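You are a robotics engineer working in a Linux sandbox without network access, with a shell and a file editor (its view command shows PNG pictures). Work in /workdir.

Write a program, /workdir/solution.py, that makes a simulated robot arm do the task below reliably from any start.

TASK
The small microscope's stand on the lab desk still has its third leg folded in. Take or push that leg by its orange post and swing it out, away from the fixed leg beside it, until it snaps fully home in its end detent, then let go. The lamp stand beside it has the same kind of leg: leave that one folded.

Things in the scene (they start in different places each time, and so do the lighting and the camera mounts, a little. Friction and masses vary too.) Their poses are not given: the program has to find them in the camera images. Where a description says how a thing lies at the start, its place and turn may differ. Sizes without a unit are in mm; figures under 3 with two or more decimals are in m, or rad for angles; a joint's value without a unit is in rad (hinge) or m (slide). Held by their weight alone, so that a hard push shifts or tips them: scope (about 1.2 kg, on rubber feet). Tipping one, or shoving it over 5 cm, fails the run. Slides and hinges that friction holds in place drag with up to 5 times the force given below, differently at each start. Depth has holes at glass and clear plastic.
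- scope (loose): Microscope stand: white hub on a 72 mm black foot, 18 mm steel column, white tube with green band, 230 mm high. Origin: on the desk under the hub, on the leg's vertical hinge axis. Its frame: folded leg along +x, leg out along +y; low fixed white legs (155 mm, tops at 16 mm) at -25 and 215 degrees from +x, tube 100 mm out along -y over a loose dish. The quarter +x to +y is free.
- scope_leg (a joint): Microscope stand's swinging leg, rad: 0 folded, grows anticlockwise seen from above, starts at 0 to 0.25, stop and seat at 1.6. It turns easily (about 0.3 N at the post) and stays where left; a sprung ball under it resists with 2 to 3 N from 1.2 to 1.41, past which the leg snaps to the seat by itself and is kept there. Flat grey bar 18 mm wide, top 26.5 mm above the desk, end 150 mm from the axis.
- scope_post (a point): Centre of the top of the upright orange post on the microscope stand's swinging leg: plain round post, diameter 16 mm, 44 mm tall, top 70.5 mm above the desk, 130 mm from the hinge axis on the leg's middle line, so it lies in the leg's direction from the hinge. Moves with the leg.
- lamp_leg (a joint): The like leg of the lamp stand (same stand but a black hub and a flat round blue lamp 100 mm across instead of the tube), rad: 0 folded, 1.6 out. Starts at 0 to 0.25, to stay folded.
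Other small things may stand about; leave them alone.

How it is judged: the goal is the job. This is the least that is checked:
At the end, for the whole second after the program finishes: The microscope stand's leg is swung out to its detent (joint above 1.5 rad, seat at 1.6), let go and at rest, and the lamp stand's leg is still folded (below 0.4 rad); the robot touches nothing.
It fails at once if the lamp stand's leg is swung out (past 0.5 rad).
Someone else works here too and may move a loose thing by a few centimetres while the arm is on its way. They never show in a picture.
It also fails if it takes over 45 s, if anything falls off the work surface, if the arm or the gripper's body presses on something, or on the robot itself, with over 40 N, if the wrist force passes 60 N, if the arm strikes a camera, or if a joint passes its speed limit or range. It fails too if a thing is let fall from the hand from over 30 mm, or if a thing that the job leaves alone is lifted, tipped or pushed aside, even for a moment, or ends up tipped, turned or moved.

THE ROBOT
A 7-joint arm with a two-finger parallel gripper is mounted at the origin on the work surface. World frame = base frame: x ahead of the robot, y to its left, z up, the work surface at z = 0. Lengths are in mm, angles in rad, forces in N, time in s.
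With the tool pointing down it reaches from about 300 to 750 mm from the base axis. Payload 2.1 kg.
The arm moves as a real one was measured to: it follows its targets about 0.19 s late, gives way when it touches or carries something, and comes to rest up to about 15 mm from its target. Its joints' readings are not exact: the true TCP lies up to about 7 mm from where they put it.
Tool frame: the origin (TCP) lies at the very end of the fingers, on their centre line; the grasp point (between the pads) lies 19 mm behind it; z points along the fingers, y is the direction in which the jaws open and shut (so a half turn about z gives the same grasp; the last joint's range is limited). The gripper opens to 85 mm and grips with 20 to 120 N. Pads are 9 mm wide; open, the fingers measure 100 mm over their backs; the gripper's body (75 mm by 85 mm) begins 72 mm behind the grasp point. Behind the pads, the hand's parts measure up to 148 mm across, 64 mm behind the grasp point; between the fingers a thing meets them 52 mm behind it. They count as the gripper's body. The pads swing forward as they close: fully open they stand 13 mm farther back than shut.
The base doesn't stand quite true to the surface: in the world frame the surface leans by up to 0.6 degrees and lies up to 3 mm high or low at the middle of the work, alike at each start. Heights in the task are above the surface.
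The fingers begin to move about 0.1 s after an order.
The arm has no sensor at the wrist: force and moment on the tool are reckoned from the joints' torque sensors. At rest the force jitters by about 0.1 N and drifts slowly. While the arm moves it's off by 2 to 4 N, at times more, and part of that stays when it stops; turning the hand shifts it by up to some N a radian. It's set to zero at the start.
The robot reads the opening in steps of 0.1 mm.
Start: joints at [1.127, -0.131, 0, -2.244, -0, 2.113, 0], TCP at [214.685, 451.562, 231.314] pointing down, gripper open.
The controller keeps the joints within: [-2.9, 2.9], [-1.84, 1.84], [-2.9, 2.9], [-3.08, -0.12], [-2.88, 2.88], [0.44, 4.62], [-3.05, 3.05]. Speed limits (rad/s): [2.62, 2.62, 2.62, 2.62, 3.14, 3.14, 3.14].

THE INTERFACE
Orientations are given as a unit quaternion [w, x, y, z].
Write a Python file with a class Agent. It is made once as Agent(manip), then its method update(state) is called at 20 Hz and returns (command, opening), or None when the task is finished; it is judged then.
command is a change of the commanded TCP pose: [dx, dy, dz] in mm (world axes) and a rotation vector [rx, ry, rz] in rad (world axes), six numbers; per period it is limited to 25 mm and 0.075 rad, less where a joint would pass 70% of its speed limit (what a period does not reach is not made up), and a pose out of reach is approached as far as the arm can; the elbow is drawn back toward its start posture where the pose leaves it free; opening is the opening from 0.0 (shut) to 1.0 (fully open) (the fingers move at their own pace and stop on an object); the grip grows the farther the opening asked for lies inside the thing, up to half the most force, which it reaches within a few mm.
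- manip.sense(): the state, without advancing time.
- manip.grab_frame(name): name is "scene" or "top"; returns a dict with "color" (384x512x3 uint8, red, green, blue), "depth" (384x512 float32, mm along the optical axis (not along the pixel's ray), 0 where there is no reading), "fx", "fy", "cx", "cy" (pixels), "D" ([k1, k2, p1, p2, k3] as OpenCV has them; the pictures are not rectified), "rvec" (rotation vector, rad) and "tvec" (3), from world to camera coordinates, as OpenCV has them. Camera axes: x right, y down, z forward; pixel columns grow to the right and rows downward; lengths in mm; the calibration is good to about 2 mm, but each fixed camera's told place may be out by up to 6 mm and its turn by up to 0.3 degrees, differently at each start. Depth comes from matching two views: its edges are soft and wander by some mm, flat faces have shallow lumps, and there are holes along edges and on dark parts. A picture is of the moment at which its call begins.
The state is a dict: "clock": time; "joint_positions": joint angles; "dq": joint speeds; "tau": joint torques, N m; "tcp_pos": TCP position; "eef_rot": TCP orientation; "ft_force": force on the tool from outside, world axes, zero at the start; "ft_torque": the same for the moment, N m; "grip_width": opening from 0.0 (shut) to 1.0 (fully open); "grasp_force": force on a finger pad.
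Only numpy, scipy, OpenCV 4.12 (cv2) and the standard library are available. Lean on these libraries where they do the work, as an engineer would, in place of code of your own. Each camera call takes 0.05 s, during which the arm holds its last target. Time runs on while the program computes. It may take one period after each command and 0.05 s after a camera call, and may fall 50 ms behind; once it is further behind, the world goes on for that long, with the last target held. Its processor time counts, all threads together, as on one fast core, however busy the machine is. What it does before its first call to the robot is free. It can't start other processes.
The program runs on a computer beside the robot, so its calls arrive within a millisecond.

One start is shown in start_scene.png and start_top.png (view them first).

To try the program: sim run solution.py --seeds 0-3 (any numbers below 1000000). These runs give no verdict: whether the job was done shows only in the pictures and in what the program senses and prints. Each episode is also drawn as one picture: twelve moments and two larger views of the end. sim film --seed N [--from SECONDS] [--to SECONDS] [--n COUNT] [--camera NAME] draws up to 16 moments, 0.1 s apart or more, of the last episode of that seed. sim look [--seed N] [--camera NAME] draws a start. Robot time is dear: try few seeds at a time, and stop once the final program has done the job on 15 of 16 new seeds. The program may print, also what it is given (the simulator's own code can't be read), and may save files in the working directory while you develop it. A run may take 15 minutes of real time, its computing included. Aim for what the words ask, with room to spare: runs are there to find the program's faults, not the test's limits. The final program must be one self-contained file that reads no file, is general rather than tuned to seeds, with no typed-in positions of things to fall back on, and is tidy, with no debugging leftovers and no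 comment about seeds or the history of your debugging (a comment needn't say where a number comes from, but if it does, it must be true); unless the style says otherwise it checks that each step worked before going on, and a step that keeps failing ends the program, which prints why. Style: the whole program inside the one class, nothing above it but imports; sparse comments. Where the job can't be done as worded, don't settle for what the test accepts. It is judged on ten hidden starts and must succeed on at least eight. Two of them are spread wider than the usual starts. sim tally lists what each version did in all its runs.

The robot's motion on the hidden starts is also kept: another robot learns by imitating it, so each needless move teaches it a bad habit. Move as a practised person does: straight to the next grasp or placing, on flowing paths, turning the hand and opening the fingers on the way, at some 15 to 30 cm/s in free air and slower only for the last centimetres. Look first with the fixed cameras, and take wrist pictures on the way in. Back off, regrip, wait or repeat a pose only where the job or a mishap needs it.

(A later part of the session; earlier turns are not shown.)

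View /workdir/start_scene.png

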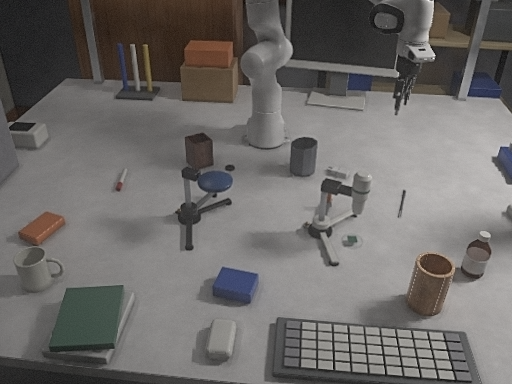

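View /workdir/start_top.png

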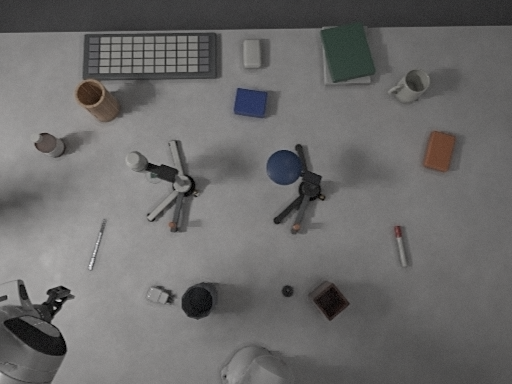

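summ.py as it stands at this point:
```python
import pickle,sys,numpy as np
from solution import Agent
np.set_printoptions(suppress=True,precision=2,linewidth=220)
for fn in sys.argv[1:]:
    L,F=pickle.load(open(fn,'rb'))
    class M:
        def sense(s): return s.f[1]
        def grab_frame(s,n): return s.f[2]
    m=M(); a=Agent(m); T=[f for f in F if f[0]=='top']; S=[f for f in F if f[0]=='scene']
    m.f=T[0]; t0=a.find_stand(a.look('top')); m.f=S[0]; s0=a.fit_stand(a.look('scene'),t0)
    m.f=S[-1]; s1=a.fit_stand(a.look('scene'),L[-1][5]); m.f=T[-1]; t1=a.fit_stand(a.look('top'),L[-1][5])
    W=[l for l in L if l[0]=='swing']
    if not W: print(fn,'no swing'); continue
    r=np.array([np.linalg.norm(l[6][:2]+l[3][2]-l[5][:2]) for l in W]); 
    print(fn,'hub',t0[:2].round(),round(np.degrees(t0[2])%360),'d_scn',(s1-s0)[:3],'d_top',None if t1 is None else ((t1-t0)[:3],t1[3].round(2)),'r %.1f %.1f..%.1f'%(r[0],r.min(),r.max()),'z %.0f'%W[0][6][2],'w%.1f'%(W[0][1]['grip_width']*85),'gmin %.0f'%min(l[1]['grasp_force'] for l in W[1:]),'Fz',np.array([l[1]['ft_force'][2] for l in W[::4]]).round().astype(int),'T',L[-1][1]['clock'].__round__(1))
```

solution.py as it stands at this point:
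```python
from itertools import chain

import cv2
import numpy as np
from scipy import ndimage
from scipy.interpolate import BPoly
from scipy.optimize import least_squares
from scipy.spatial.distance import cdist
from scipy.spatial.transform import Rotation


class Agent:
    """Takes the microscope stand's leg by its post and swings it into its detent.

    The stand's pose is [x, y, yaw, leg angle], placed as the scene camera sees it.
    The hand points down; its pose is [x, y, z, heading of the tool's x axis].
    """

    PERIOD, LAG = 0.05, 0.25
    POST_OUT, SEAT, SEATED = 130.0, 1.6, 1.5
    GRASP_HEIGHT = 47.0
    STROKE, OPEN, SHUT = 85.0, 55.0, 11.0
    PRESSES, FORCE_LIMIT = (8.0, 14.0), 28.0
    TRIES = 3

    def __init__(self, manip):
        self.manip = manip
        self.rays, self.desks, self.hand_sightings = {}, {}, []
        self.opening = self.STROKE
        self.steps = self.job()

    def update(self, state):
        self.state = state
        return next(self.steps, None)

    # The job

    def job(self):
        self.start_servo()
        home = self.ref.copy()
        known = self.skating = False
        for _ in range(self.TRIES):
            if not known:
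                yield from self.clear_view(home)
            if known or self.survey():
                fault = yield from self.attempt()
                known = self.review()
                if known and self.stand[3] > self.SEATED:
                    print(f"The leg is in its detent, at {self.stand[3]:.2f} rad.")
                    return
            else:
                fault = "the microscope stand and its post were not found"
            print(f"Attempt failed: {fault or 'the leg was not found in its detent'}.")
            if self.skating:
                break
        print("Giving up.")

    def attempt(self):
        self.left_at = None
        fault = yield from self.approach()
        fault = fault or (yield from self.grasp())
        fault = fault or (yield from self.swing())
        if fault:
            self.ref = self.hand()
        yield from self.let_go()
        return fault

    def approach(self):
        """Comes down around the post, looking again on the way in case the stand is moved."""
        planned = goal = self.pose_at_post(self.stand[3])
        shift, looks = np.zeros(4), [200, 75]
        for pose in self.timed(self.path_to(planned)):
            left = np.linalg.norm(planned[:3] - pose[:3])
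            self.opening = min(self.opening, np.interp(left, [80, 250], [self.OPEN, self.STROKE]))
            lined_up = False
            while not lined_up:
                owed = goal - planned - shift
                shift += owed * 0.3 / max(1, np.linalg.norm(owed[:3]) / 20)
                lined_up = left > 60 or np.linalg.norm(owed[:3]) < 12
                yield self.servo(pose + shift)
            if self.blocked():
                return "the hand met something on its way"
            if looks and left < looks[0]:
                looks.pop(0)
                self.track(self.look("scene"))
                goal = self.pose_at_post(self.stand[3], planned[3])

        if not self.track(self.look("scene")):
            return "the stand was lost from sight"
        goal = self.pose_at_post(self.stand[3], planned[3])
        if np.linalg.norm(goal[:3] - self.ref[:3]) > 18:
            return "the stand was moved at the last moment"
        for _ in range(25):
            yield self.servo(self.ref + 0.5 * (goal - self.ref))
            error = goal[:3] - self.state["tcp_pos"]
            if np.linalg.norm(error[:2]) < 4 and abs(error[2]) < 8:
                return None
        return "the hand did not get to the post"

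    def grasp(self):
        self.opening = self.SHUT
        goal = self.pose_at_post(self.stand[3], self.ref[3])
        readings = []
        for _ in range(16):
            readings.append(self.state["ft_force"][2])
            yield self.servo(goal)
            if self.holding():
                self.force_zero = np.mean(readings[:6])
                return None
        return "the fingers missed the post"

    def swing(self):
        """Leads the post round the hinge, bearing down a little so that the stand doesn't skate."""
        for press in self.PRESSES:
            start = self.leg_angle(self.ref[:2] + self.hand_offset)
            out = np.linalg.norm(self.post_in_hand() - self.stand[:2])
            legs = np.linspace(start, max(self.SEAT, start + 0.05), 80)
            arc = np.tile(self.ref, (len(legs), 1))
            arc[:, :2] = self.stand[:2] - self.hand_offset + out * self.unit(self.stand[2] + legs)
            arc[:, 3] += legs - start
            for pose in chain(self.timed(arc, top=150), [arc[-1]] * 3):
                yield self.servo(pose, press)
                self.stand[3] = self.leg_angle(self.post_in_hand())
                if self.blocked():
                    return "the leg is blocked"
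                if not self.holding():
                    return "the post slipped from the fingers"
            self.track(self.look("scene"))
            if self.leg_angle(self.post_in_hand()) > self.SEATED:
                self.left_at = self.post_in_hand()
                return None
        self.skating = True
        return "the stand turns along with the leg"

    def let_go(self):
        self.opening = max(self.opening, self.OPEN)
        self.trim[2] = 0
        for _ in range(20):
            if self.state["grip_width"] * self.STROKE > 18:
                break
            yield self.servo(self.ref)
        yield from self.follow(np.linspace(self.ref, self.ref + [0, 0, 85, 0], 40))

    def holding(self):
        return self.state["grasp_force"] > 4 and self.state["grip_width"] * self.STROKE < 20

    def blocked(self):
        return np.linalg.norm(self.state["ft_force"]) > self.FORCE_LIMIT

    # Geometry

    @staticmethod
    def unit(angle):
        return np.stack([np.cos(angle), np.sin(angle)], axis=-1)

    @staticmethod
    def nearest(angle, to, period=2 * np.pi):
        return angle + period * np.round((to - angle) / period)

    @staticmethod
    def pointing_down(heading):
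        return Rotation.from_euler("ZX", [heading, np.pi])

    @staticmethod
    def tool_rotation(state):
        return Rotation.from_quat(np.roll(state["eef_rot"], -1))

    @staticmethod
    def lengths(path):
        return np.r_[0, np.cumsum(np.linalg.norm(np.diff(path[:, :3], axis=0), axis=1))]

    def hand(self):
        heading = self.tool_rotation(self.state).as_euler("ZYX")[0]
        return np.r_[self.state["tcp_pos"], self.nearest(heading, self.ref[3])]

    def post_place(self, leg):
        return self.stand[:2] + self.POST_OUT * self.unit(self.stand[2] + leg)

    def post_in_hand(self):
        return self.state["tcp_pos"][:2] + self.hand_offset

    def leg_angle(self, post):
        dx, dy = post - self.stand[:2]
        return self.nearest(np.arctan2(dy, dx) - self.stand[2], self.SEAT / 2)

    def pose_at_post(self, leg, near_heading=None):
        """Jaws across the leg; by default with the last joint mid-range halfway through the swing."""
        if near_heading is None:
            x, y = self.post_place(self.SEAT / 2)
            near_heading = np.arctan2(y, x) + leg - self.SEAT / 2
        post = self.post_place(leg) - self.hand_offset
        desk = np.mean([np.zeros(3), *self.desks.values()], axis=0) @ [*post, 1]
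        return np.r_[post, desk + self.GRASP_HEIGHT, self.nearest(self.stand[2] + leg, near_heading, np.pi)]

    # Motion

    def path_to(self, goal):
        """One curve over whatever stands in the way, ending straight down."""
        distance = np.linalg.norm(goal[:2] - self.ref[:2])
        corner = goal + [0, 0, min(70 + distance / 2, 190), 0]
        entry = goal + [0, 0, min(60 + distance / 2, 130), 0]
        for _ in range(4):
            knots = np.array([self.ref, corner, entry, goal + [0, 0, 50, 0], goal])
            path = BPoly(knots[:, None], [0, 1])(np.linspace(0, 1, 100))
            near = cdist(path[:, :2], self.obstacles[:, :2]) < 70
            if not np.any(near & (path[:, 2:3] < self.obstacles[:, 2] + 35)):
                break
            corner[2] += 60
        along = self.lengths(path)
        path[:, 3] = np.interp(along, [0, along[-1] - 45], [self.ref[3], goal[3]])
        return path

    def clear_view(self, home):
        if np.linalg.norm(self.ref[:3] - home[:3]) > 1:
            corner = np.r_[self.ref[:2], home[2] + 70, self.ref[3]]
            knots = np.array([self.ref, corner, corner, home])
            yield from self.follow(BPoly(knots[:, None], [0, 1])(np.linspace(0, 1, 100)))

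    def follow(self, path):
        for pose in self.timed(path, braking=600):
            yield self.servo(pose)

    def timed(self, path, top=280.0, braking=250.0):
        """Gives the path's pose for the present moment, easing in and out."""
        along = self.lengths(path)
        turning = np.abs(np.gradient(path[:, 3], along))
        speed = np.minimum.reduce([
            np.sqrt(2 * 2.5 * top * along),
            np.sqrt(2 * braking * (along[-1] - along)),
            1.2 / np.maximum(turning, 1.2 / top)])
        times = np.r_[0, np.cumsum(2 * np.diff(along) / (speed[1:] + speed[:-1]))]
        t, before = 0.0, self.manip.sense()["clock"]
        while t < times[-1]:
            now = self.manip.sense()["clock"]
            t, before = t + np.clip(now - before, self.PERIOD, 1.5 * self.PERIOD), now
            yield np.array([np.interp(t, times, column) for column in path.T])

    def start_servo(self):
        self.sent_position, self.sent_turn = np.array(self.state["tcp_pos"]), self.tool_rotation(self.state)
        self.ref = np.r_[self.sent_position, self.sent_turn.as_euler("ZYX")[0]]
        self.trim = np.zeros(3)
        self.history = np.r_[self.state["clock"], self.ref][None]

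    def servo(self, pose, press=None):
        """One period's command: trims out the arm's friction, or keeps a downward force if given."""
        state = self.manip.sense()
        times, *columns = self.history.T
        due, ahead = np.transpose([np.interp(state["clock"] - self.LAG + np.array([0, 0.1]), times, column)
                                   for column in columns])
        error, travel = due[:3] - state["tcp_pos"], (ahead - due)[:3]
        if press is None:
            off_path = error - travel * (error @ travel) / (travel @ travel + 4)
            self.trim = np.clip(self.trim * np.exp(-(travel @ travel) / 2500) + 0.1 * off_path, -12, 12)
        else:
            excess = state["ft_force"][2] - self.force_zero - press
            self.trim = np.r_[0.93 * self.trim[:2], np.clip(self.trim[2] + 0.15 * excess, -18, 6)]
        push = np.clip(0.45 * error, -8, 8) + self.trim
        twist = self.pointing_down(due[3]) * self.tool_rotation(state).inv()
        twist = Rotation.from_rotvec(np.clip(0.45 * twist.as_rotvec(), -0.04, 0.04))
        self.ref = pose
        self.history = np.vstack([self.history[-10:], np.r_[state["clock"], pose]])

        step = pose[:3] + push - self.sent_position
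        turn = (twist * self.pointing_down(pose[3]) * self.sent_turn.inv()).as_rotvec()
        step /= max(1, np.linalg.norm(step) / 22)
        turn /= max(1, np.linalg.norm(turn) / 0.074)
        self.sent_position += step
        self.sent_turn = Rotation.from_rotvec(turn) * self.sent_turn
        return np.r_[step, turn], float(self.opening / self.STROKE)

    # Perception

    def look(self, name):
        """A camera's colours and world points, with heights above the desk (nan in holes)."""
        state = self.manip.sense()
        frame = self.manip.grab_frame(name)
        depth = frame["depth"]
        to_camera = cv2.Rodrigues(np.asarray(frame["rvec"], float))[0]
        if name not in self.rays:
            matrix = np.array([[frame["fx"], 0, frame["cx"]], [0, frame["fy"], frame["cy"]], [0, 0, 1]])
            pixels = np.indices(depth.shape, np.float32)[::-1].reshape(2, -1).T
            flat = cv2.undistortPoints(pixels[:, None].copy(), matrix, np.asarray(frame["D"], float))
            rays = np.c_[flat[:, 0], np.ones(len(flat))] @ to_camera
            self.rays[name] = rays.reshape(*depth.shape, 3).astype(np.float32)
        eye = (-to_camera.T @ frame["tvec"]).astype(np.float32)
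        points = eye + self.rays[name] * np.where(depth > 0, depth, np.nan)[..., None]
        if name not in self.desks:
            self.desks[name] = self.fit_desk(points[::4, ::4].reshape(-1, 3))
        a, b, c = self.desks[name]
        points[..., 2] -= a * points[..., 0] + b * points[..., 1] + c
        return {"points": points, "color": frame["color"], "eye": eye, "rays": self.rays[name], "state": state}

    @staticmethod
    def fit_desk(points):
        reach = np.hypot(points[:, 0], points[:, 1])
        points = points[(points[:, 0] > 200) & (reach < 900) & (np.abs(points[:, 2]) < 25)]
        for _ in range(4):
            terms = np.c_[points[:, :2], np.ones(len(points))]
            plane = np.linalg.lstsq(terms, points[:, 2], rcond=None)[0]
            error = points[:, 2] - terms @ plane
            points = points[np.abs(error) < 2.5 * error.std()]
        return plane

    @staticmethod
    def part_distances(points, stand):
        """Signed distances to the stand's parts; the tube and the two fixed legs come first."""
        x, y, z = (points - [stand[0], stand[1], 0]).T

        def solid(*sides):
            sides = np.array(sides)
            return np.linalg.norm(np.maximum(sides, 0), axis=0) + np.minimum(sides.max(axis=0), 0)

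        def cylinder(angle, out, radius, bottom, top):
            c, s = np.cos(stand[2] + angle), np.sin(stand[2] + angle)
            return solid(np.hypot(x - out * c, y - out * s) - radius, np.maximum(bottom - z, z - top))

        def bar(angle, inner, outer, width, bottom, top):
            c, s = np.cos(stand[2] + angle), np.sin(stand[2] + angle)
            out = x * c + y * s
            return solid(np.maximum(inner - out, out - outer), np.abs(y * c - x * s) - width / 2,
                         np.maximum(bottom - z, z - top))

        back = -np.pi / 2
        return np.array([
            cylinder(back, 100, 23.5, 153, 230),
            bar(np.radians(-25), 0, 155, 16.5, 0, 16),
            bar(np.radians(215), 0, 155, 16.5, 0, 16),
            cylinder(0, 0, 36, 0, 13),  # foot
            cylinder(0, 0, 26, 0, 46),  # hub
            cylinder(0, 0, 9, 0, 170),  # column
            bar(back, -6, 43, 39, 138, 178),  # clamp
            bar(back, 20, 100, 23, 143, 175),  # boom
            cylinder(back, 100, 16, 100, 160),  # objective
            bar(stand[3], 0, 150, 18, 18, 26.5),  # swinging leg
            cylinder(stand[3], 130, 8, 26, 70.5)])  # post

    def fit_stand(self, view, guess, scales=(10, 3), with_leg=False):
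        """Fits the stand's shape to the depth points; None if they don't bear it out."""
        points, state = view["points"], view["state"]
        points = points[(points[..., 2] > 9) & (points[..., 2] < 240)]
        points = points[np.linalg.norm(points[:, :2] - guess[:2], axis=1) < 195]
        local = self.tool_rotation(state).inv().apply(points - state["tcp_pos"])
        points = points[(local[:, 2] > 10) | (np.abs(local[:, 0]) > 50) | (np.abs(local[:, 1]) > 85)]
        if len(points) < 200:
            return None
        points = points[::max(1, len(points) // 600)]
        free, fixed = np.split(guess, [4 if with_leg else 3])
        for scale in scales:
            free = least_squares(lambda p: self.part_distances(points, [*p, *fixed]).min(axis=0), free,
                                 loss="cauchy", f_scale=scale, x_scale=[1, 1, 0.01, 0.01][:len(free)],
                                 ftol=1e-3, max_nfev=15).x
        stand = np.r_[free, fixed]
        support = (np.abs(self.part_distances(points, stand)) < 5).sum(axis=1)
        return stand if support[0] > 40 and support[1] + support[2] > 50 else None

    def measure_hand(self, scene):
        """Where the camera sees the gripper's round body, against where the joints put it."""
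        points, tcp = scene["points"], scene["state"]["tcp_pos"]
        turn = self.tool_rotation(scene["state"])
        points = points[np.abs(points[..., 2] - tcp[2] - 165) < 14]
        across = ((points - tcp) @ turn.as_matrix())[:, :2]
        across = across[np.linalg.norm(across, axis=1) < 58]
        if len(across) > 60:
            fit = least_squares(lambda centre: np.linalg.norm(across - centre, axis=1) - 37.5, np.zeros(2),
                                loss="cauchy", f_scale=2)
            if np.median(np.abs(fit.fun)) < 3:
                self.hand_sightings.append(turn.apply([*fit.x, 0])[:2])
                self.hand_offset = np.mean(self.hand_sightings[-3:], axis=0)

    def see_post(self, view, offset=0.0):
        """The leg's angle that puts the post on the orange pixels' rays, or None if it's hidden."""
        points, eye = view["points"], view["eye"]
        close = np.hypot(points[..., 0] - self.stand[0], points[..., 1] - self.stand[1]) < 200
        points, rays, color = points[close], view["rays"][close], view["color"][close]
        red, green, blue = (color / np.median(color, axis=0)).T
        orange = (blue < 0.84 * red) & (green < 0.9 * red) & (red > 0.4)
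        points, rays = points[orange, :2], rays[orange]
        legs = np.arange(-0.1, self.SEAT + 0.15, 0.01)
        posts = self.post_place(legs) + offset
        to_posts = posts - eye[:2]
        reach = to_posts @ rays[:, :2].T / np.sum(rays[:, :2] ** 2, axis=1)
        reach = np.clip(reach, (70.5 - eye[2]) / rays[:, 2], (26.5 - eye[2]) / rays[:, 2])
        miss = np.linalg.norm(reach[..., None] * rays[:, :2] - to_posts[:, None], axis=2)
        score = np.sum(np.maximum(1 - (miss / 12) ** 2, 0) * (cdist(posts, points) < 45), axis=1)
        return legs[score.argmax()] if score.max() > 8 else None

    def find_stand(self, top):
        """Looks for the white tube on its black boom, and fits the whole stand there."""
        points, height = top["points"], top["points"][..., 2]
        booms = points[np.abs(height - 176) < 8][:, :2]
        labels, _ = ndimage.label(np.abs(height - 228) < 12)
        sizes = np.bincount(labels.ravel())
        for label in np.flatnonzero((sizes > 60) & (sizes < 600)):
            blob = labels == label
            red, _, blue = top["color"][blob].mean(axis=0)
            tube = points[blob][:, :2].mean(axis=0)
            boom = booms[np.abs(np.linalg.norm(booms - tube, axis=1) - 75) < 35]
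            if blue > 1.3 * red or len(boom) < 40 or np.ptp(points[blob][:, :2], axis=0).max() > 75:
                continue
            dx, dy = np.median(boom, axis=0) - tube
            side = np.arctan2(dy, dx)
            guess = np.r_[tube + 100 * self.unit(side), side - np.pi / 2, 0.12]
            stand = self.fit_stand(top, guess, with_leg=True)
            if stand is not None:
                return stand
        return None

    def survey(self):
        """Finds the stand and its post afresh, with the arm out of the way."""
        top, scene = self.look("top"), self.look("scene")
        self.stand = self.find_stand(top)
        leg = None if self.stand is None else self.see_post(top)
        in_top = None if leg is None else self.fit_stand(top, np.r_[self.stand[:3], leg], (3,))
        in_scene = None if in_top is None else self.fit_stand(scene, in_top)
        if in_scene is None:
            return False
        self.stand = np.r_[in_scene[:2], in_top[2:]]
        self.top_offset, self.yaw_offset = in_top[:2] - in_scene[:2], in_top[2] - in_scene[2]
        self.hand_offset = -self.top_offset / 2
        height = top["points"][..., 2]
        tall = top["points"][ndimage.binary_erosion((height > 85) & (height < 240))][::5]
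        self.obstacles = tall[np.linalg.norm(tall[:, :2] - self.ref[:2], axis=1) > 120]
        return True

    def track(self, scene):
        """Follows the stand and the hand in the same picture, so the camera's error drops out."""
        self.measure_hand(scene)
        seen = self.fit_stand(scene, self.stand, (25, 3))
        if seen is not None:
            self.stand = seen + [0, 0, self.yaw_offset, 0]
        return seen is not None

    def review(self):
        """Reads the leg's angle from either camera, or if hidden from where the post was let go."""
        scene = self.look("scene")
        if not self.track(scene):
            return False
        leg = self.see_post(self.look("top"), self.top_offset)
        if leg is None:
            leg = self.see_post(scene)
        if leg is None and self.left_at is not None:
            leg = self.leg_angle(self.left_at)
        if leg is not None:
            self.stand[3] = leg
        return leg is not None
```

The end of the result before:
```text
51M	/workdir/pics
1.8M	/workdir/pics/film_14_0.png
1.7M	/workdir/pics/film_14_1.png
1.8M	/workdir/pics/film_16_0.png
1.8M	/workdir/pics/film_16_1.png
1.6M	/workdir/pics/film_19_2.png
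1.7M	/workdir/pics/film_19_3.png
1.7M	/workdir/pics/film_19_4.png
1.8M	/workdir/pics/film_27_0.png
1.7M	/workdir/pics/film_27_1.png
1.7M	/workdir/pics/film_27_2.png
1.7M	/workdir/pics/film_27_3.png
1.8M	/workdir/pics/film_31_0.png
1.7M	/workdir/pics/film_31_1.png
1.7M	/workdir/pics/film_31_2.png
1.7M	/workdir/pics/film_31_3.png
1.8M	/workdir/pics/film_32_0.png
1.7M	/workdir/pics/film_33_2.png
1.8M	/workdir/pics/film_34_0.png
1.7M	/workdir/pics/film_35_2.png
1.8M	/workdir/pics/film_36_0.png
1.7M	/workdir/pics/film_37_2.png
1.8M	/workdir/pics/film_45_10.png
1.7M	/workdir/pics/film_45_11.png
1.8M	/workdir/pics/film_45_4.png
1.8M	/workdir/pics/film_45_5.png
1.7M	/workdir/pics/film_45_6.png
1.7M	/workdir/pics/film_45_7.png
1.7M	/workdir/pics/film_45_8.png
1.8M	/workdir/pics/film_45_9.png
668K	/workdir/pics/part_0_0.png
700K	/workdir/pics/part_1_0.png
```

```bash
cd /workdir; cat > wr.py <<'E'
import pickle,sys,numpy as np
from scipy.spatial.transform import Rotation as R
np.set_printoptions(suppress=True,precision=2,linewidth=220,floatmode='fixed',sign=' ')
for fn in sys.argv[1:]:
    L,F=pickle.load(open(fn,'rb')); W=[i for i,l in enumerate(L) if l[0]=='swing']; S=L[W[0]][5]; rows=[]
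    for ph,st,ref,(e,push,off),op,_,h in L:
        d=h[:2]+off-S[:2]; r=np.linalg.norm(d); u=d/r; B=np.array([[*u,0],[-u[1],u[0],0],[0,0,1]])
        a=(np.arctan2(d[1],d[0])-S[2]+np.pi)%(2*np.pi)-np.pi
        z=R.from_quat(np.roll(st['eef_rot'],-1)).apply([0,0,1])
        rows.append(np.r_[a,r,h[2],np.degrees(B@z)[:2],B@st['ft_force'],B@st['ft_torque']])
    rows=np.array(rows); w=rows[W]; print(fn,'turn %.2f'%(L[-1][5][2]-S[2]))
    print('  pre ',rows[W[0]-8:W[0]-2].mean(0))
    for lo,hi in [(.3,.6),(.9,1.15),(1.2,1.4)]: print('  %.1f '%lo,w[(w[:,0]>lo)&(w[:,0]<hi)].mean(0))
    print('  end ',w[-3:].mean(0)); print('  free',rows[W[-1]+5:W[-1]+9].mean(0))
E
echo "a r z tiltR tiltT Fr Ft Fz Mr Mt Mz"; python wr.py $(grep -o 'data/r.*pkl' o.txt) data/r_15221.pkl data/r_26216.pkl
python - <<'E'
import pickle,cv2,numpy as np
ims=[]
for fn,k in [('data/r_15221.pkl',0),('data/r_09364.pkl',0),('data/r_15221.pkl',-1)]:
    L,F=pickle.load(open(fn,'rb')); f=[x for x in F if x[0]=='scene'][k][2]; S=L[0][5]
    K=np.array([[f['fx'],0,f['cx']],[0,f['fy'],f['cy']],[0,0,1]])
    u,v=cv2.projectPoints(np.r_[S[:2],40][None],f['rvec'],f['tvec'],K,f['D'])[0].ravel().astype(int)
    ims.append(cv2.resize(f['color'][v-50:v+50,u-40:u+65,::-1],None,fx=6,fy=6,interpolation=2))
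cv2.imwrite('a.png',np.hstack(ims))
E
```

View /workdir/a.png

```text
a r z tiltR tiltT Fr Ft Fz Mr Mt Mz
data/r_05143.pkl turn 0.00
  pre  [  0.23 128.36  46.62  -0.13   0.86  -0.27  -3.64   1.20  -0.59  -0.01  -0.17]
  0.3  [  0.44 130.96  46.02   1.06   0.32   3.75  -4.41   8.73  -0.37  -1.15  -0.38]
  0.9  [  1.02 133.45  45.94   1.31  -0.21   4.80  -4.71   7.43  -0.43  -1.40   0.03]
  1.2  [  1.30 135.03  45.61   0.69  -0.45   0.56  -2.96   3.00  -0.35  -0.32   0.10]
  end  [  1.57 136.32  44.58  -0.12  -0.00   2.41  -1.91   7.89  -0.38  -1.10   0.28]
  free [  1.60 128.78  48.09  -0.50   0.22  -1.47  -0.03  -0.69  -0.04   0.23   0.04]
data/r_07980.pkl turn 0.39
  pre  [  0.25 130.49  46.12   0.37   0.61  -3.38   1.64   1.18   0.18   0.86  -0.39]
  0.3  [  0.45 130.92  45.48   0.94  -0.23   3.47  -2.30   7.17  -0.13  -0.80  -0.63]
  0.9  [  1.02 131.85  45.30  -0.43  -0.01  -1.03  -1.58   3.39  -0.11  -0.00  -0.29]
  1.2  [  1.31 132.18  45.05  -0.48   0.23  -0.27  -0.31   5.65  -0.11  -0.32  -0.20]
  end  [  1.77 130.47  43.91  -0.08  -0.29   1.75  -5.26   9.62  -1.66  -0.66   0.64]
  free [  1.83 128.41  44.64  -0.13   0.02   1.40   0.47  -0.60   0.23  -0.40   0.30]
data/r_27615.pkl turn 0.01
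  pre  [  0.23 130.57  46.53  -0.02   0.87  -1.04   2.29   0.49   0.34   0.10   0.42]
  0.3  [  0.43 130.78  46.23   0.78   0.79   5.42   1.77   9.18   0.35  -1.44  -0.02]
  0.9  [  1.01 132.67  46.38   0.96  -0.11   3.86  -1.44   2.96   0.10  -0.87  -0.12]
  1.2  [  1.28 133.62  46.18   0.04   0.13   1.60  -1.71   3.69  -0.01  -0.63  -0.27]
  end  [  1.59 134.89  45.47  -0.06   0.78   4.17  -1.91   8.31  -0.68  -1.26  -0.01]
  free [  1.61 129.69  46.92  -0.03   0.65   1.26  -1.70  -0.02  -0.30  -0.20  -0.38]
data/r_09364.pkl turn 0.63
  pre  [  0.11 131.78  48.29   0.30   0.56  -0.63   2.47   0.78   0.17   0.12  -0.15]
  0.3  [  0.45 131.64  48.04   1.35  -0.21   5.46  -0.90   7.25  -0.10  -1.45   0.02]
  0.9  [  1.03 131.89  47.70  -0.39  -0.13   1.05  -0.14   3.03   0.05  -0.40  -0.01]
  1.2  [  1.30 132.34  47.57  -0.64   0.30   1.20  -1.19   5.37  -0.27  -0.61  -0.11]
  end  [  1.92 125.80  45.89  -0.51   0.74  -0.88  -2.26   8.97  -0.60   0.14   0.06]
  free [  1.94 125.06  46.33  -0.48   0.37  -0.57  -0.01   1.36  -0.10   0.10  -0.02]
data/r_39121.pkl turn -0.01
  pre  [  0.04 128.07  43.99  -0.02   0.78   1.66  -2.91   0.69  -0.12  -0.03  -0.12]
  0.3  [  0.47 131.68  43.32   1.24   0.09   6.73  -6.48   8.01   0.08  -1.55  -0.34]
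  0.9  [  1.04 134.08  43.30   0.83  -0.48   0.76  -5.34   2.64  -0.19  -0.63  -0.14]
  1.2  [  1.31 135.08  42.52  -0.10  -0.27   2.07  -4.91   5.33  -0.59  -1.07  -0.11]
  end  [  1.56 136.14  41.82  -0.15   0.07   2.89  -3.04   8.66  -0.63  -1.54   0.17]
  free [  1.61 129.39  45.17  -0.39   0.32   0.06  -0.08  -0.55   0.01   0.04   0.01]
data/r_02682.pkl turn 0.03
  pre  [  0.21 130.65  48.39   0.37   0.51   0.73   2.10  -1.30  -0.08   0.11   0.19]
  0.3  [  0.47 131.95  47.76   1.31  -0.24   8.00  -0.64   4.99  -0.12  -1.54   0.19]
  0.9  [  1.02 134.64  47.57  -0.04  -0.22   2.84  -0.80   0.74   0.08  -0.61   0.05]
  1.2  [  1.29 135.94  47.44  -0.29   0.14   4.22  -1.95   3.43  -0.26  -0.95  -0.01]
  end  [  1.58 137.65  47.32   0.04   0.47   5.88  -2.07   7.46  -0.29  -1.58   0.09]
  free [  1.59 129.75  48.73  -0.16   0.44   1.24   0.73  -1.55   0.07   0.11   0.13]
data/r_34865.pkl turn -0.00
  pre  [  0.16 129.66  45.61  -0.21   0.78  -0.77  -1.05   0.97   0.15  -0.21  -0.01]
  0.3  [  0.45 131.52  44.67   1.00   0.44   4.85  -1.29   7.62   0.50  -1.30  -0.46]
  0.9  [  1.04 133.60  44.45   1.39  -0.06   6.97  -2.19   7.84   0.27  -1.67  -0.18]
  1.2  [  1.32 135.02  44.31   1.20  -0.43   4.93  -3.08   4.12   0.02  -1.20  -0.14]
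  end  [  1.59 136.50  43.30   0.12  -0.18   3.83  -1.19   6.17   0.57  -1.06  -0.16]
  free [  1.60 130.88  46.01  -0.32   0.00   1.25  -1.13  -0.05   0.07   0.15  -0.32]
data/r_06832.pkl turn 0.01
  pre  [  0.08 130.98  47.60  -0.01   0.75   0.84  -0.19   1.23  -0.13   0.09   0.02]
  0.3  [  0.44 133.21  46.10   0.66   0.47   4.20   0.52   8.15   0.54  -0.79  -0.34]
  0.9  [  1.03 133.80  45.73   1.24   0.30   6.11  -2.02   8.50   0.26  -1.57  -0.06]
  1.2  [  1.32 133.32  45.54   1.17  -0.01   5.41  -2.13   7.20   0.01  -1.20  -0.05]
  end  [  1.58 133.34  44.80   0.96  -0.17   5.21  -1.35   8.15   0.37  -1.08   0.08]
  free [  1.61 130.64  45.70   0.58  -0.18   0.53   0.18   0.86  -0.04   0.08   0.00]
data/r_15221.pkl turn -0.01
  pre  [  0.05 130.83  49.79  -0.39   0.69  -6.70   0.32  -0.42  -0.05   1.14  -0.29]
  0.3  [  0.46 132.42  49.09   0.58   0.28  -1.76   2.81  11.95   0.87   0.03  -0.70]
  0.9  [  1.04 133.37  48.68   1.08   0.18   4.93   1.97  14.02   0.75  -1.64  -0.39]
  1.2  [  1.31 134.23  48.30   1.21  -0.01   6.55   0.29  12.23   0.14  -1.98  -0.22]
  end  [  1.58 135.55  47.17   1.14  -0.15   6.65   0.73  12.27   0.34  -1.92   0.02]
  free [  1.60 132.55  48.55   0.56  -0.20  -0.28   1.68  -1.38   0.33   0.06  -0.04]
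data/r_26216.pkl turn 0.01
  pre  [  0.16 129.66  46.28  -0.37   0.83   0.07   0.99   0.92  -0.07  -0.01   0.01]
  0.3  [  0.45 130.84  45.30   0.36   0.58   7.44   2.50  16.50   0.64  -1.74  -0.54]
  0.9  [  1.02 133.54  45.14   1.34  -0.16   9.44  -0.29  16.29   0.47  -2.66  -0.12]
  1.2  [  1.31 135.37  44.81   1.21  -0.74   9.80  -0.88  11.29   0.15  -2.24  -0.16]
  end  [  1.55 137.03  43.68   0.10  -0.86   9.79   0.30  12.03   0.48  -2.46  -0.10]
  free [  1.59 126.99  46.94  -0.38  -0.32   1.97  -0.10   0.07  -0.05   0.07  -0.16]
```

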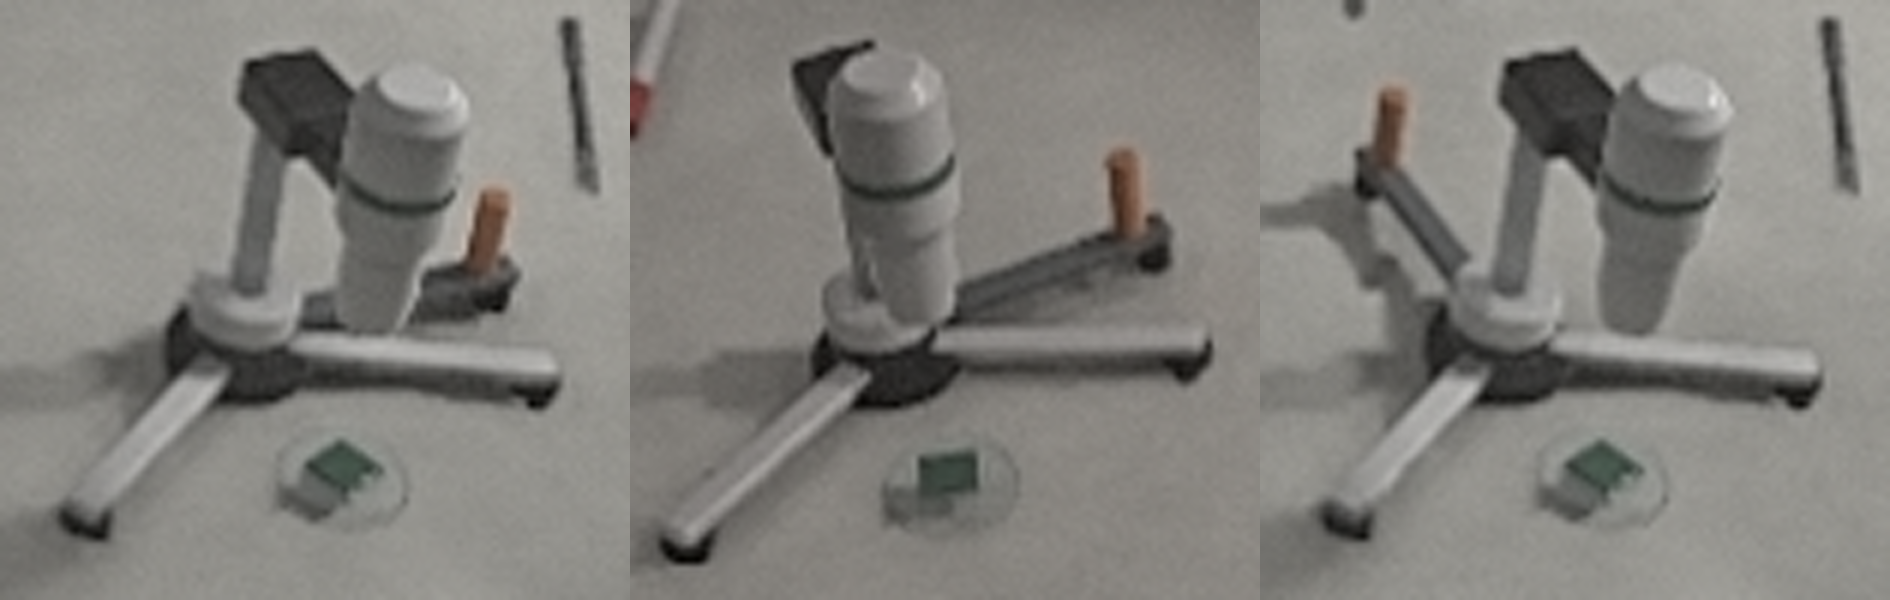

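```bash
cd /workdir; cat > exp.py <<'E'
import sys,subprocess,re
press,lean,inw,seeds=sys.argv[1:5]
s=open('solution.py').read()+open('wrap.txt').read()
def rep(a,b):
    global s
    assert a in s,a
    s=s.replace(a,b)
rep("= (8.0, 14.0)",f"= ({press},)")
rep("out * self.unit(self.stand[2] + legs)",f"(out-np.interp(legs,[.3,1.],[0,{inw}]))[:,None] * self.unit(self.stand[2] + legs)")
rep("        self.ref = pose\n",f"""        self.ref = pose
        if press is not None:
            a=self.leg_angle(pose[:2]+self.hand_offset)
            twist=Rotation.from_rotvec(np.r_[self.unit(self.stand[2]+a-np.pi/2),0]*np.interp(a,[.3,1.],[0,{lean}]))*twist
""")
rep("-18, 6","-25, 12")
open('dev.py','w').write(s)
print('=====',sys.argv[1:4],flush=True)
for k in seeds.split(','):
    o=subprocess.run(['sim','run','dev.py','--seeds',k],capture_output=True,text=True).stdout
    print(k,re.findall(r"\{'wrist.*|Attempt.*|The leg.*|fit swing.*|Error.*",o),flush=True)
    subprocess.run(['python','wr.py']+re.findall('data/r.*pkl',o))
E
python exp.py 8 0.07 0 5,7; python exp.py 0.5 0 0 5,7; python exp.py 8 0 6 5,7
```

```text
===== ['8', '0.07', '0']
5 ["{'wrist_N': 11.49, 'joint_speed': 0.42}", 'fit swing scn 6.1 [ 625.77  -233.426   -4.035    1.583] 16ms', 'The leg is in its detent, at 1.60 rad.']
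data/r_07980.pkl turn -0.01
  pre  [  0.25 130.49  46.12   0.37   0.61  -3.38   1.64   1.18   0.18   0.86  -0.39]
  0.3  [  0.45 131.05  45.50   1.56  -0.14   4.00  -2.29   7.58  -0.19  -0.81  -0.64]
  0.9  [  1.02 132.51  45.57   2.15   0.28   0.75  -1.92   3.77  -0.32   0.12  -0.29]
  1.2  [  1.31 132.93  45.55   2.16   0.40   1.42  -1.71   6.46  -0.43  -0.18  -0.04]
  end  [  1.56 133.20  45.47   2.39   0.51   1.70  -2.15   9.68  -0.87  -0.32   0.02]
  free [  1.60 132.97  45.30   1.01  -0.19  -0.97   0.57  -0.15   0.14   0.36  -0.13]
7 ["{'wrist_N': 11.13, 'joint_speed': 0.43}", 'fit swing scn 6.4 [ 630.947 -282.638   -4.206    1.598] 15ms', 'The leg is in its detent, at 1.61 rad.']
data/r_09364.pkl turn 0.00
  pre  [  0.11 131.78  48.29   0.30   0.56  -0.63   2.47   0.78   0.17   0.12  -0.15]
  0.3  [  0.45 131.24  48.08   1.72  -0.19   6.48  -0.60   7.60  -0.04  -1.65  -0.01]
  0.9  [  1.03 131.53  48.04   1.98   0.30   2.50  -0.10   3.69  -0.13  -0.37  -0.02]
  1.2  [  1.30 132.16  47.98   1.99   0.43   2.12  -2.15   5.99  -0.60  -0.39  -0.00]
  end  [  1.58 132.95  47.93   2.26   0.55   3.55  -1.67   8.99  -0.53  -0.77   0.27]
  free [  1.61 133.05  47.84   1.07  -0.10  -0.62   0.43   1.49  -0.06   0.17  -0.06]
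===== ['0.5', '0', '0']
5 ["{'wrist_N': 8.41, 'joint_speed': 0.45}", 'fit swing scn 6.1 [ 622.669 -239.558   -3.964    1.582] 19ms', 'The leg is in its detent, at 1.60 rad.']
data/r_07980.pkl turn 0.07
  pre  [  0.25 130.49  46.12   0.37   0.61  -3.38   1.64   1.18   0.18   0.86  -0.39]
  0.3  [  0.45 130.81  45.77   0.95  -0.12   2.41  -2.40   2.39  -0.21  -0.47  -0.62]
  0.9  [  1.04 136.34  45.77   0.03  -0.10  -0.07   0.23  -2.56   0.50  -0.24  -0.53]
  1.2  [  1.32 138.10  45.76   0.01   0.07   1.90   0.74  -0.47   0.46  -0.92  -0.29]
  end  [  1.56 138.19  45.79   0.18   0.21   3.04  -0.54   2.66  -0.24  -1.27  -0.27]
  free [  1.60 130.69  46.14  -0.07   0.27  -0.20   0.98  -0.11   0.24   0.02   0.06]
7 ["{'wrist_N': 6.86, 'joint_speed': 0.43}", 'fit swing scn 6.4 [ 631.02  -288.261   -4.033    1.589] 22ms', 'Attempt failed: the stand turns along with the leg.']
data/r_09364.pkl turn 0.19
  pre  [  0.11 131.78  48.29   0.30   0.56  -0.63   2.47   0.78   0.17   0.12  -0.15]
  0.3  [  0.43 130.52  48.43   1.31  -0.02   3.01  -0.74   1.25  -0.12  -0.73  -0.02]
  0.9  [  1.04 136.13  48.27   0.17  -0.23   1.46   1.50  -3.26   0.62  -0.48  -0.22]
  1.2  [  1.30 137.94  48.17  -0.12   0.07   2.78  -0.39  -0.59   0.10  -1.02  -0.15]
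  end  [  1.57 133.79  48.17  -0.19   0.29   2.76  -0.58   1.90  -0.05  -1.05  -0.21]
  free [  1.59 132.32  47.93  -0.23   0.26  -0.33   0.69   1.90  -0.05   0.12  -0.05]
===== ['8', '0', '6']
5 ["{'wrist_N': 12.57, 'joint_speed': 0.45}", 'fit swing scn 6.05 [ 626.015 -233.681   -4.037    1.581] 16ms', 'The leg is in its detent, at 1.62 rad.']
data/r_07980.pkl turn -0.01
  pre  [  0.25 130.49  46.12   0.37   0.61  -3.38   1.64   1.18   0.18   0.86  -0.39]
  0.3  [  0.44 130.80  45.49   0.93  -0.25   4.89  -2.13   7.95  -0.07  -1.20  -0.65]
  0.9  [  1.01 131.65  45.41   0.00  -0.15   2.30  -1.66   3.97  -0.03  -0.83  -0.29]
  1.2  [  1.28 132.17  45.21  -0.04   0.03   2.89  -0.69   5.51  -0.03  -1.09  -0.12]
  end  [  1.56 132.64  44.79   0.16   0.32   4.36  -1.16   9.30  -0.70  -1.55   0.15]
  free [  1.61 124.25  46.67  -0.14   0.35  -0.15   1.04  -0.31   0.32   0.00   0.13]
7 ["{'wrist_N': 10.23, 'joint_speed': 0.44}", 'fit swing scn 6.35 [ 640.935 -282.921   -3.945    1.604] 18ms', 'Attempt failed: the stand turns along with the leg.']
data/r_09364.pkl turn 0.26
  pre  [  0.11 131.78  48.29   0.30   0.56  -0.63   2.47   0.78   0.17   0.12  -0.15]
  0.3  [  0.45 131.60  48.07   1.50  -0.21   6.57  -0.78   7.55  -0.06  -1.73   0.01]
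  0.9  [  1.04 131.81  47.83   0.09  -0.21   4.70  -0.22   3.87   0.09  -1.35   0.02]
  1.2  [  1.32 131.12  47.72  -0.26   0.15   3.21  -1.61   5.28  -0.34  -1.09  -0.11]
  end  [  1.58 123.34  46.91  -0.62   0.74   1.19  -0.81   7.49  -0.22  -0.56  -0.06]
  free [  1.60 122.63  47.08  -0.44   0.29  -0.36   1.04   2.22  -0.03   0.13  -0.07]
```

```bash
cd /workdir; python - <<'E'
s=open('solution.py').read()
def rep(a,b):
    global s
    assert a in s,a
    s=s.replace(a,b)
rep("its pose is [x, y, z, heading of the tool's x axis].","its pose is [x, y, z, heading of the tool's x axis, pitch about its y axis].")
rep("    PRESSES, FORCE_LIMIT = (8.0, 14.0), 28.0\n","    BRACING = (8.0, 0.08), (12.0, 0.13)  # downward force and lean: first sweep, second sweep\n    FORCE_LIMIT = 28.0\n")
rep('''        """Leads the post round the hinge, bearing down a little so that the stand doesn't skate."""
        for press in self.PRESSES:''','''        """Leads the post round the hinge.

        The detent can outdo the desk's friction, so the hand bears down and leans toward
        the hub, which moves the load from the leg's own foot onto the stand's feet.
        """
        inward = -np.sign(np.cos(self.ref[3] - self.stand[2] - self.stand[3]))
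        for press, lean in self.BRACING:''')
rep("            arc[:, 3] += legs - start\n","            arc[:, 3] += legs - start\n            arc[:, 4] = np.interp(legs, [start, max(1.0, start + 0.05)], [self.ref[4], inward * lean])\n")
rep("        yield from self.follow(np.linspace(self.ref, self.ref + [0, 0, 85, 0], 40))","        yield from self.follow(np.linspace(self.ref, self.above(self.ref, 85), 40))")
rep('''    def pointing_down(heading):
        return Rotation.from_euler("ZX", [heading, np.pi])
''','''    def above(pose, height):
        return np.r_[pose[:2], pose[2] + height, pose[3], 0]

    @staticmethod
    def pose_rotation(pose):
        return Rotation.from_euler("ZYX", [pose[3], pose[4], np.pi])
''')
rep("self.pointing_down(due[3])","self.pose_rotation(due)"); rep("self.pointing_down(pose[3])","self.pose_rotation(pose)")
rep("self.nearest(heading, self.ref[3])]","self.nearest(heading, self.ref[3]), 0]")
rep("        return np.r_[post, desk + self.GRASP_HEIGHT, self.nearest(self.stand[2] + leg, near_heading, np.pi)]","        heading = self.nearest(self.stand[2] + leg, near_heading, np.pi)\n        return np.r_[post, desk + self.GRASP_HEIGHT, heading, 0]")
rep("goal + [0, 0, min(70 + distance / 2, 190), 0]","self.above(goal, min(70 + distance / 2, 190))")
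rep("goal + [0, 0, min(60 + distance / 2, 130), 0]","self.above(goal, min(60 + distance / 2, 130))")
rep("goal + [0, 0, 50, 0]","self.above(goal, 50)")
rep("np.r_[self.ref[:2], home[2] + 70, self.ref[3]]","self.above(self.ref, 170)")
rep("np.zeros(4), [200, 75]","np.zeros(5), [200, 75]")
rep('as_euler("ZYX")[0]]\n','as_euler("ZYX")[0], 0]\n')
rep("turning = np.abs(np.gradient(path[:, 3], along))","turning = np.abs(np.gradient(path[:, 3:], along, axis=0)) @ [1, 2]")
rep("+ 0.15 * excess, -18, 6)","+ 0.2 * excess, -25, 8)")
open('solution.py','w').write(s)
E
cat > go.sh <<'E'
sim run dev.py --seeds $1 > o.txt; grep "^seed.*:.*s.*)\|peaks\|detent\|Attempt\|Error\|Giving" o.txt | sed 's/peaks.*limit)//' | tr -d '\n' | sed 's/seed/\nseed/g'; echo; python summ.py $(grep -o 'data/r.*pkl' o.txt)
E
sed -i "s/'d_top',None if t1 is None else ((t1-t0)\[:3\],t1\[3\].round(2)),//" summ.py
for l in 0.04 0.13; do echo lean $l; cat solution.py wrap.txt | sed "s/(8.0, 0.08)/(8.0, $l)/" > dev.py; sh go.sh 7; done; cat solution.py wrap.txt > dev.py; sh go.sh 12-19
```

```text
lean 0.04

seed 7: ran (8.7 s)  : {'wrist_N': 11.97, 'joint_speed': 0.42}    The leg is in its detent, at 1.61 rad.
data/r_09364.pkl hub [ 634. -287.] 120 d_scn [-2.76  2.78 -0.03] r 131.4 131.4..133.7 z 48 w12.9 gmin 59 Fz [ 8  6 10  9  7 -1  5  7  7  9] T 7.3
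lean 0.13

seed 7: ran (8.8 s)  : {'wrist_N': 11.29, 'joint_speed': 0.35}    The leg is in its detent, at 1.60 rad.
data/r_09364.pkl hub [ 634. -287.] 120 d_scn [-1.    1.55 -0.02] r 131.4 130.6..134.2 z 48 w12.9 gmin 59 Fz [ 8  6 10  8  7  3  5  8  8  8 10] T 7.4

seed 12: ran (8.65 s)  : {'wrist_N': 10.9, 'joint_speed': 0.38}    The leg is in its detent, at 1.60 rad.
seed 13: ran (8.5 s)  : {'wrist_N': 11.76, 'joint_speed': 0.37}    The leg is in its detent, at 1.60 rad.
seed 14: ran (8.75 s)  : {'wrist_N': 12.19, 'joint_speed': 0.34}    The leg is in its detent, at 1.60 rad.
seed 15: ran (7.5 s, 0.05 s of it while the program computed)  : {'wrist_N': 14.18, 'joint_speed': 0.41}    The leg is in its detent, at 1.51 rad.
seed 16: ran (8.55 s)  : {'wrist_N': 12.06, 'joint_speed': 0.36}    The leg is in its detent, at 1.63 rad.
seed 17: ran (7.25 s)  : {'wrist_N': 14.43, 'joint_speed': 0.41}    The leg is in its detent, at 1.59 rad.
seed 18: ran (11.85 s)  : {'wrist_N': 12.49, 'joint_speed': 0.39}    Attempt failed: the leg was not found in its detent.    The leg is in its detent, at 1.54 rad.
seed 19: ran (8.5 s)  : {'wrist_N': 12.54, 'joint_speed': 0.39}    The leg is in its detent, at 1.61 rad.
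data/r_18109.pkl hub [ 611. -231.] 144 d_scn [-0.25 -0.25  0.01] r 130.0 129.9..133.9 z 44 w13.1 gmin 59 Fz [8 6 9 7 1 4 7 6 7 7 7] T 7.2
data/r_00100.pkl hub [ 640. -173.] 148 d_scn [-0.8  -0.52 -0.  ] r 130.6 130.5..133.5 z 47 w13.0 gmin 59 Fz [10  8  9  3  3  6  6  8  8 10 12] T 7.1
data/r_26185.pkl hub [ 655. -261.] 151 d_scn [-0.52 -0.01 -0.  ] r 129.5 129.4..134.7 z 47 w13.0 gmin 59 Fz [ 9  7  5  3  5  7  8  9  9 11] T 7.3
data/r_00950.pkl hub [586. 135.] 123 d_scn [ 3.16 -1.61  0.01] r 130.0 129.9..133.3 z 45 w13.0 gmin 59 Fz [ 7  6 10 11 11 10 12 11  2  8] T 6.1
data/r_10598.pkl hub [ 631. -201.] 148 d_scn [-1.16 -0.32 -0.02] r 130.0 129.9..134.9 z 46 w13.0 gmin 59 Fz [ 9  8 10  2  5  8  8  8 10 10] T 7.2
data/r_02680.pkl hub [553. 162.] 134 d_scn [ 3.23 -2.13  0.02] r 129.7 129.7..136.6 z 46 w12.9 gmin 59 Fz [ 7  5 14 13 10 10 13  0  7  8] T 5.8
data/r_06832.pkl hub [ 564. -306.] 88 d_scn [ 2.6  -9.89  0.07] r 131.8 128.8..133.7 z 43 w13.1 gmin 59 Fz [ 6  6 11 10  9  8  9 -1  4  6  2  3  7] T 10.4
data/r_18601.pkl hub [ 641. -211.] 120 d_scn [ 1.79 -1.79 -0.  ] r 130.9 129.1..134.8 z 46 w13.0 gmin 59 Fz [6 6 8 7 6 5 2 4 6 7] T 7.1
```

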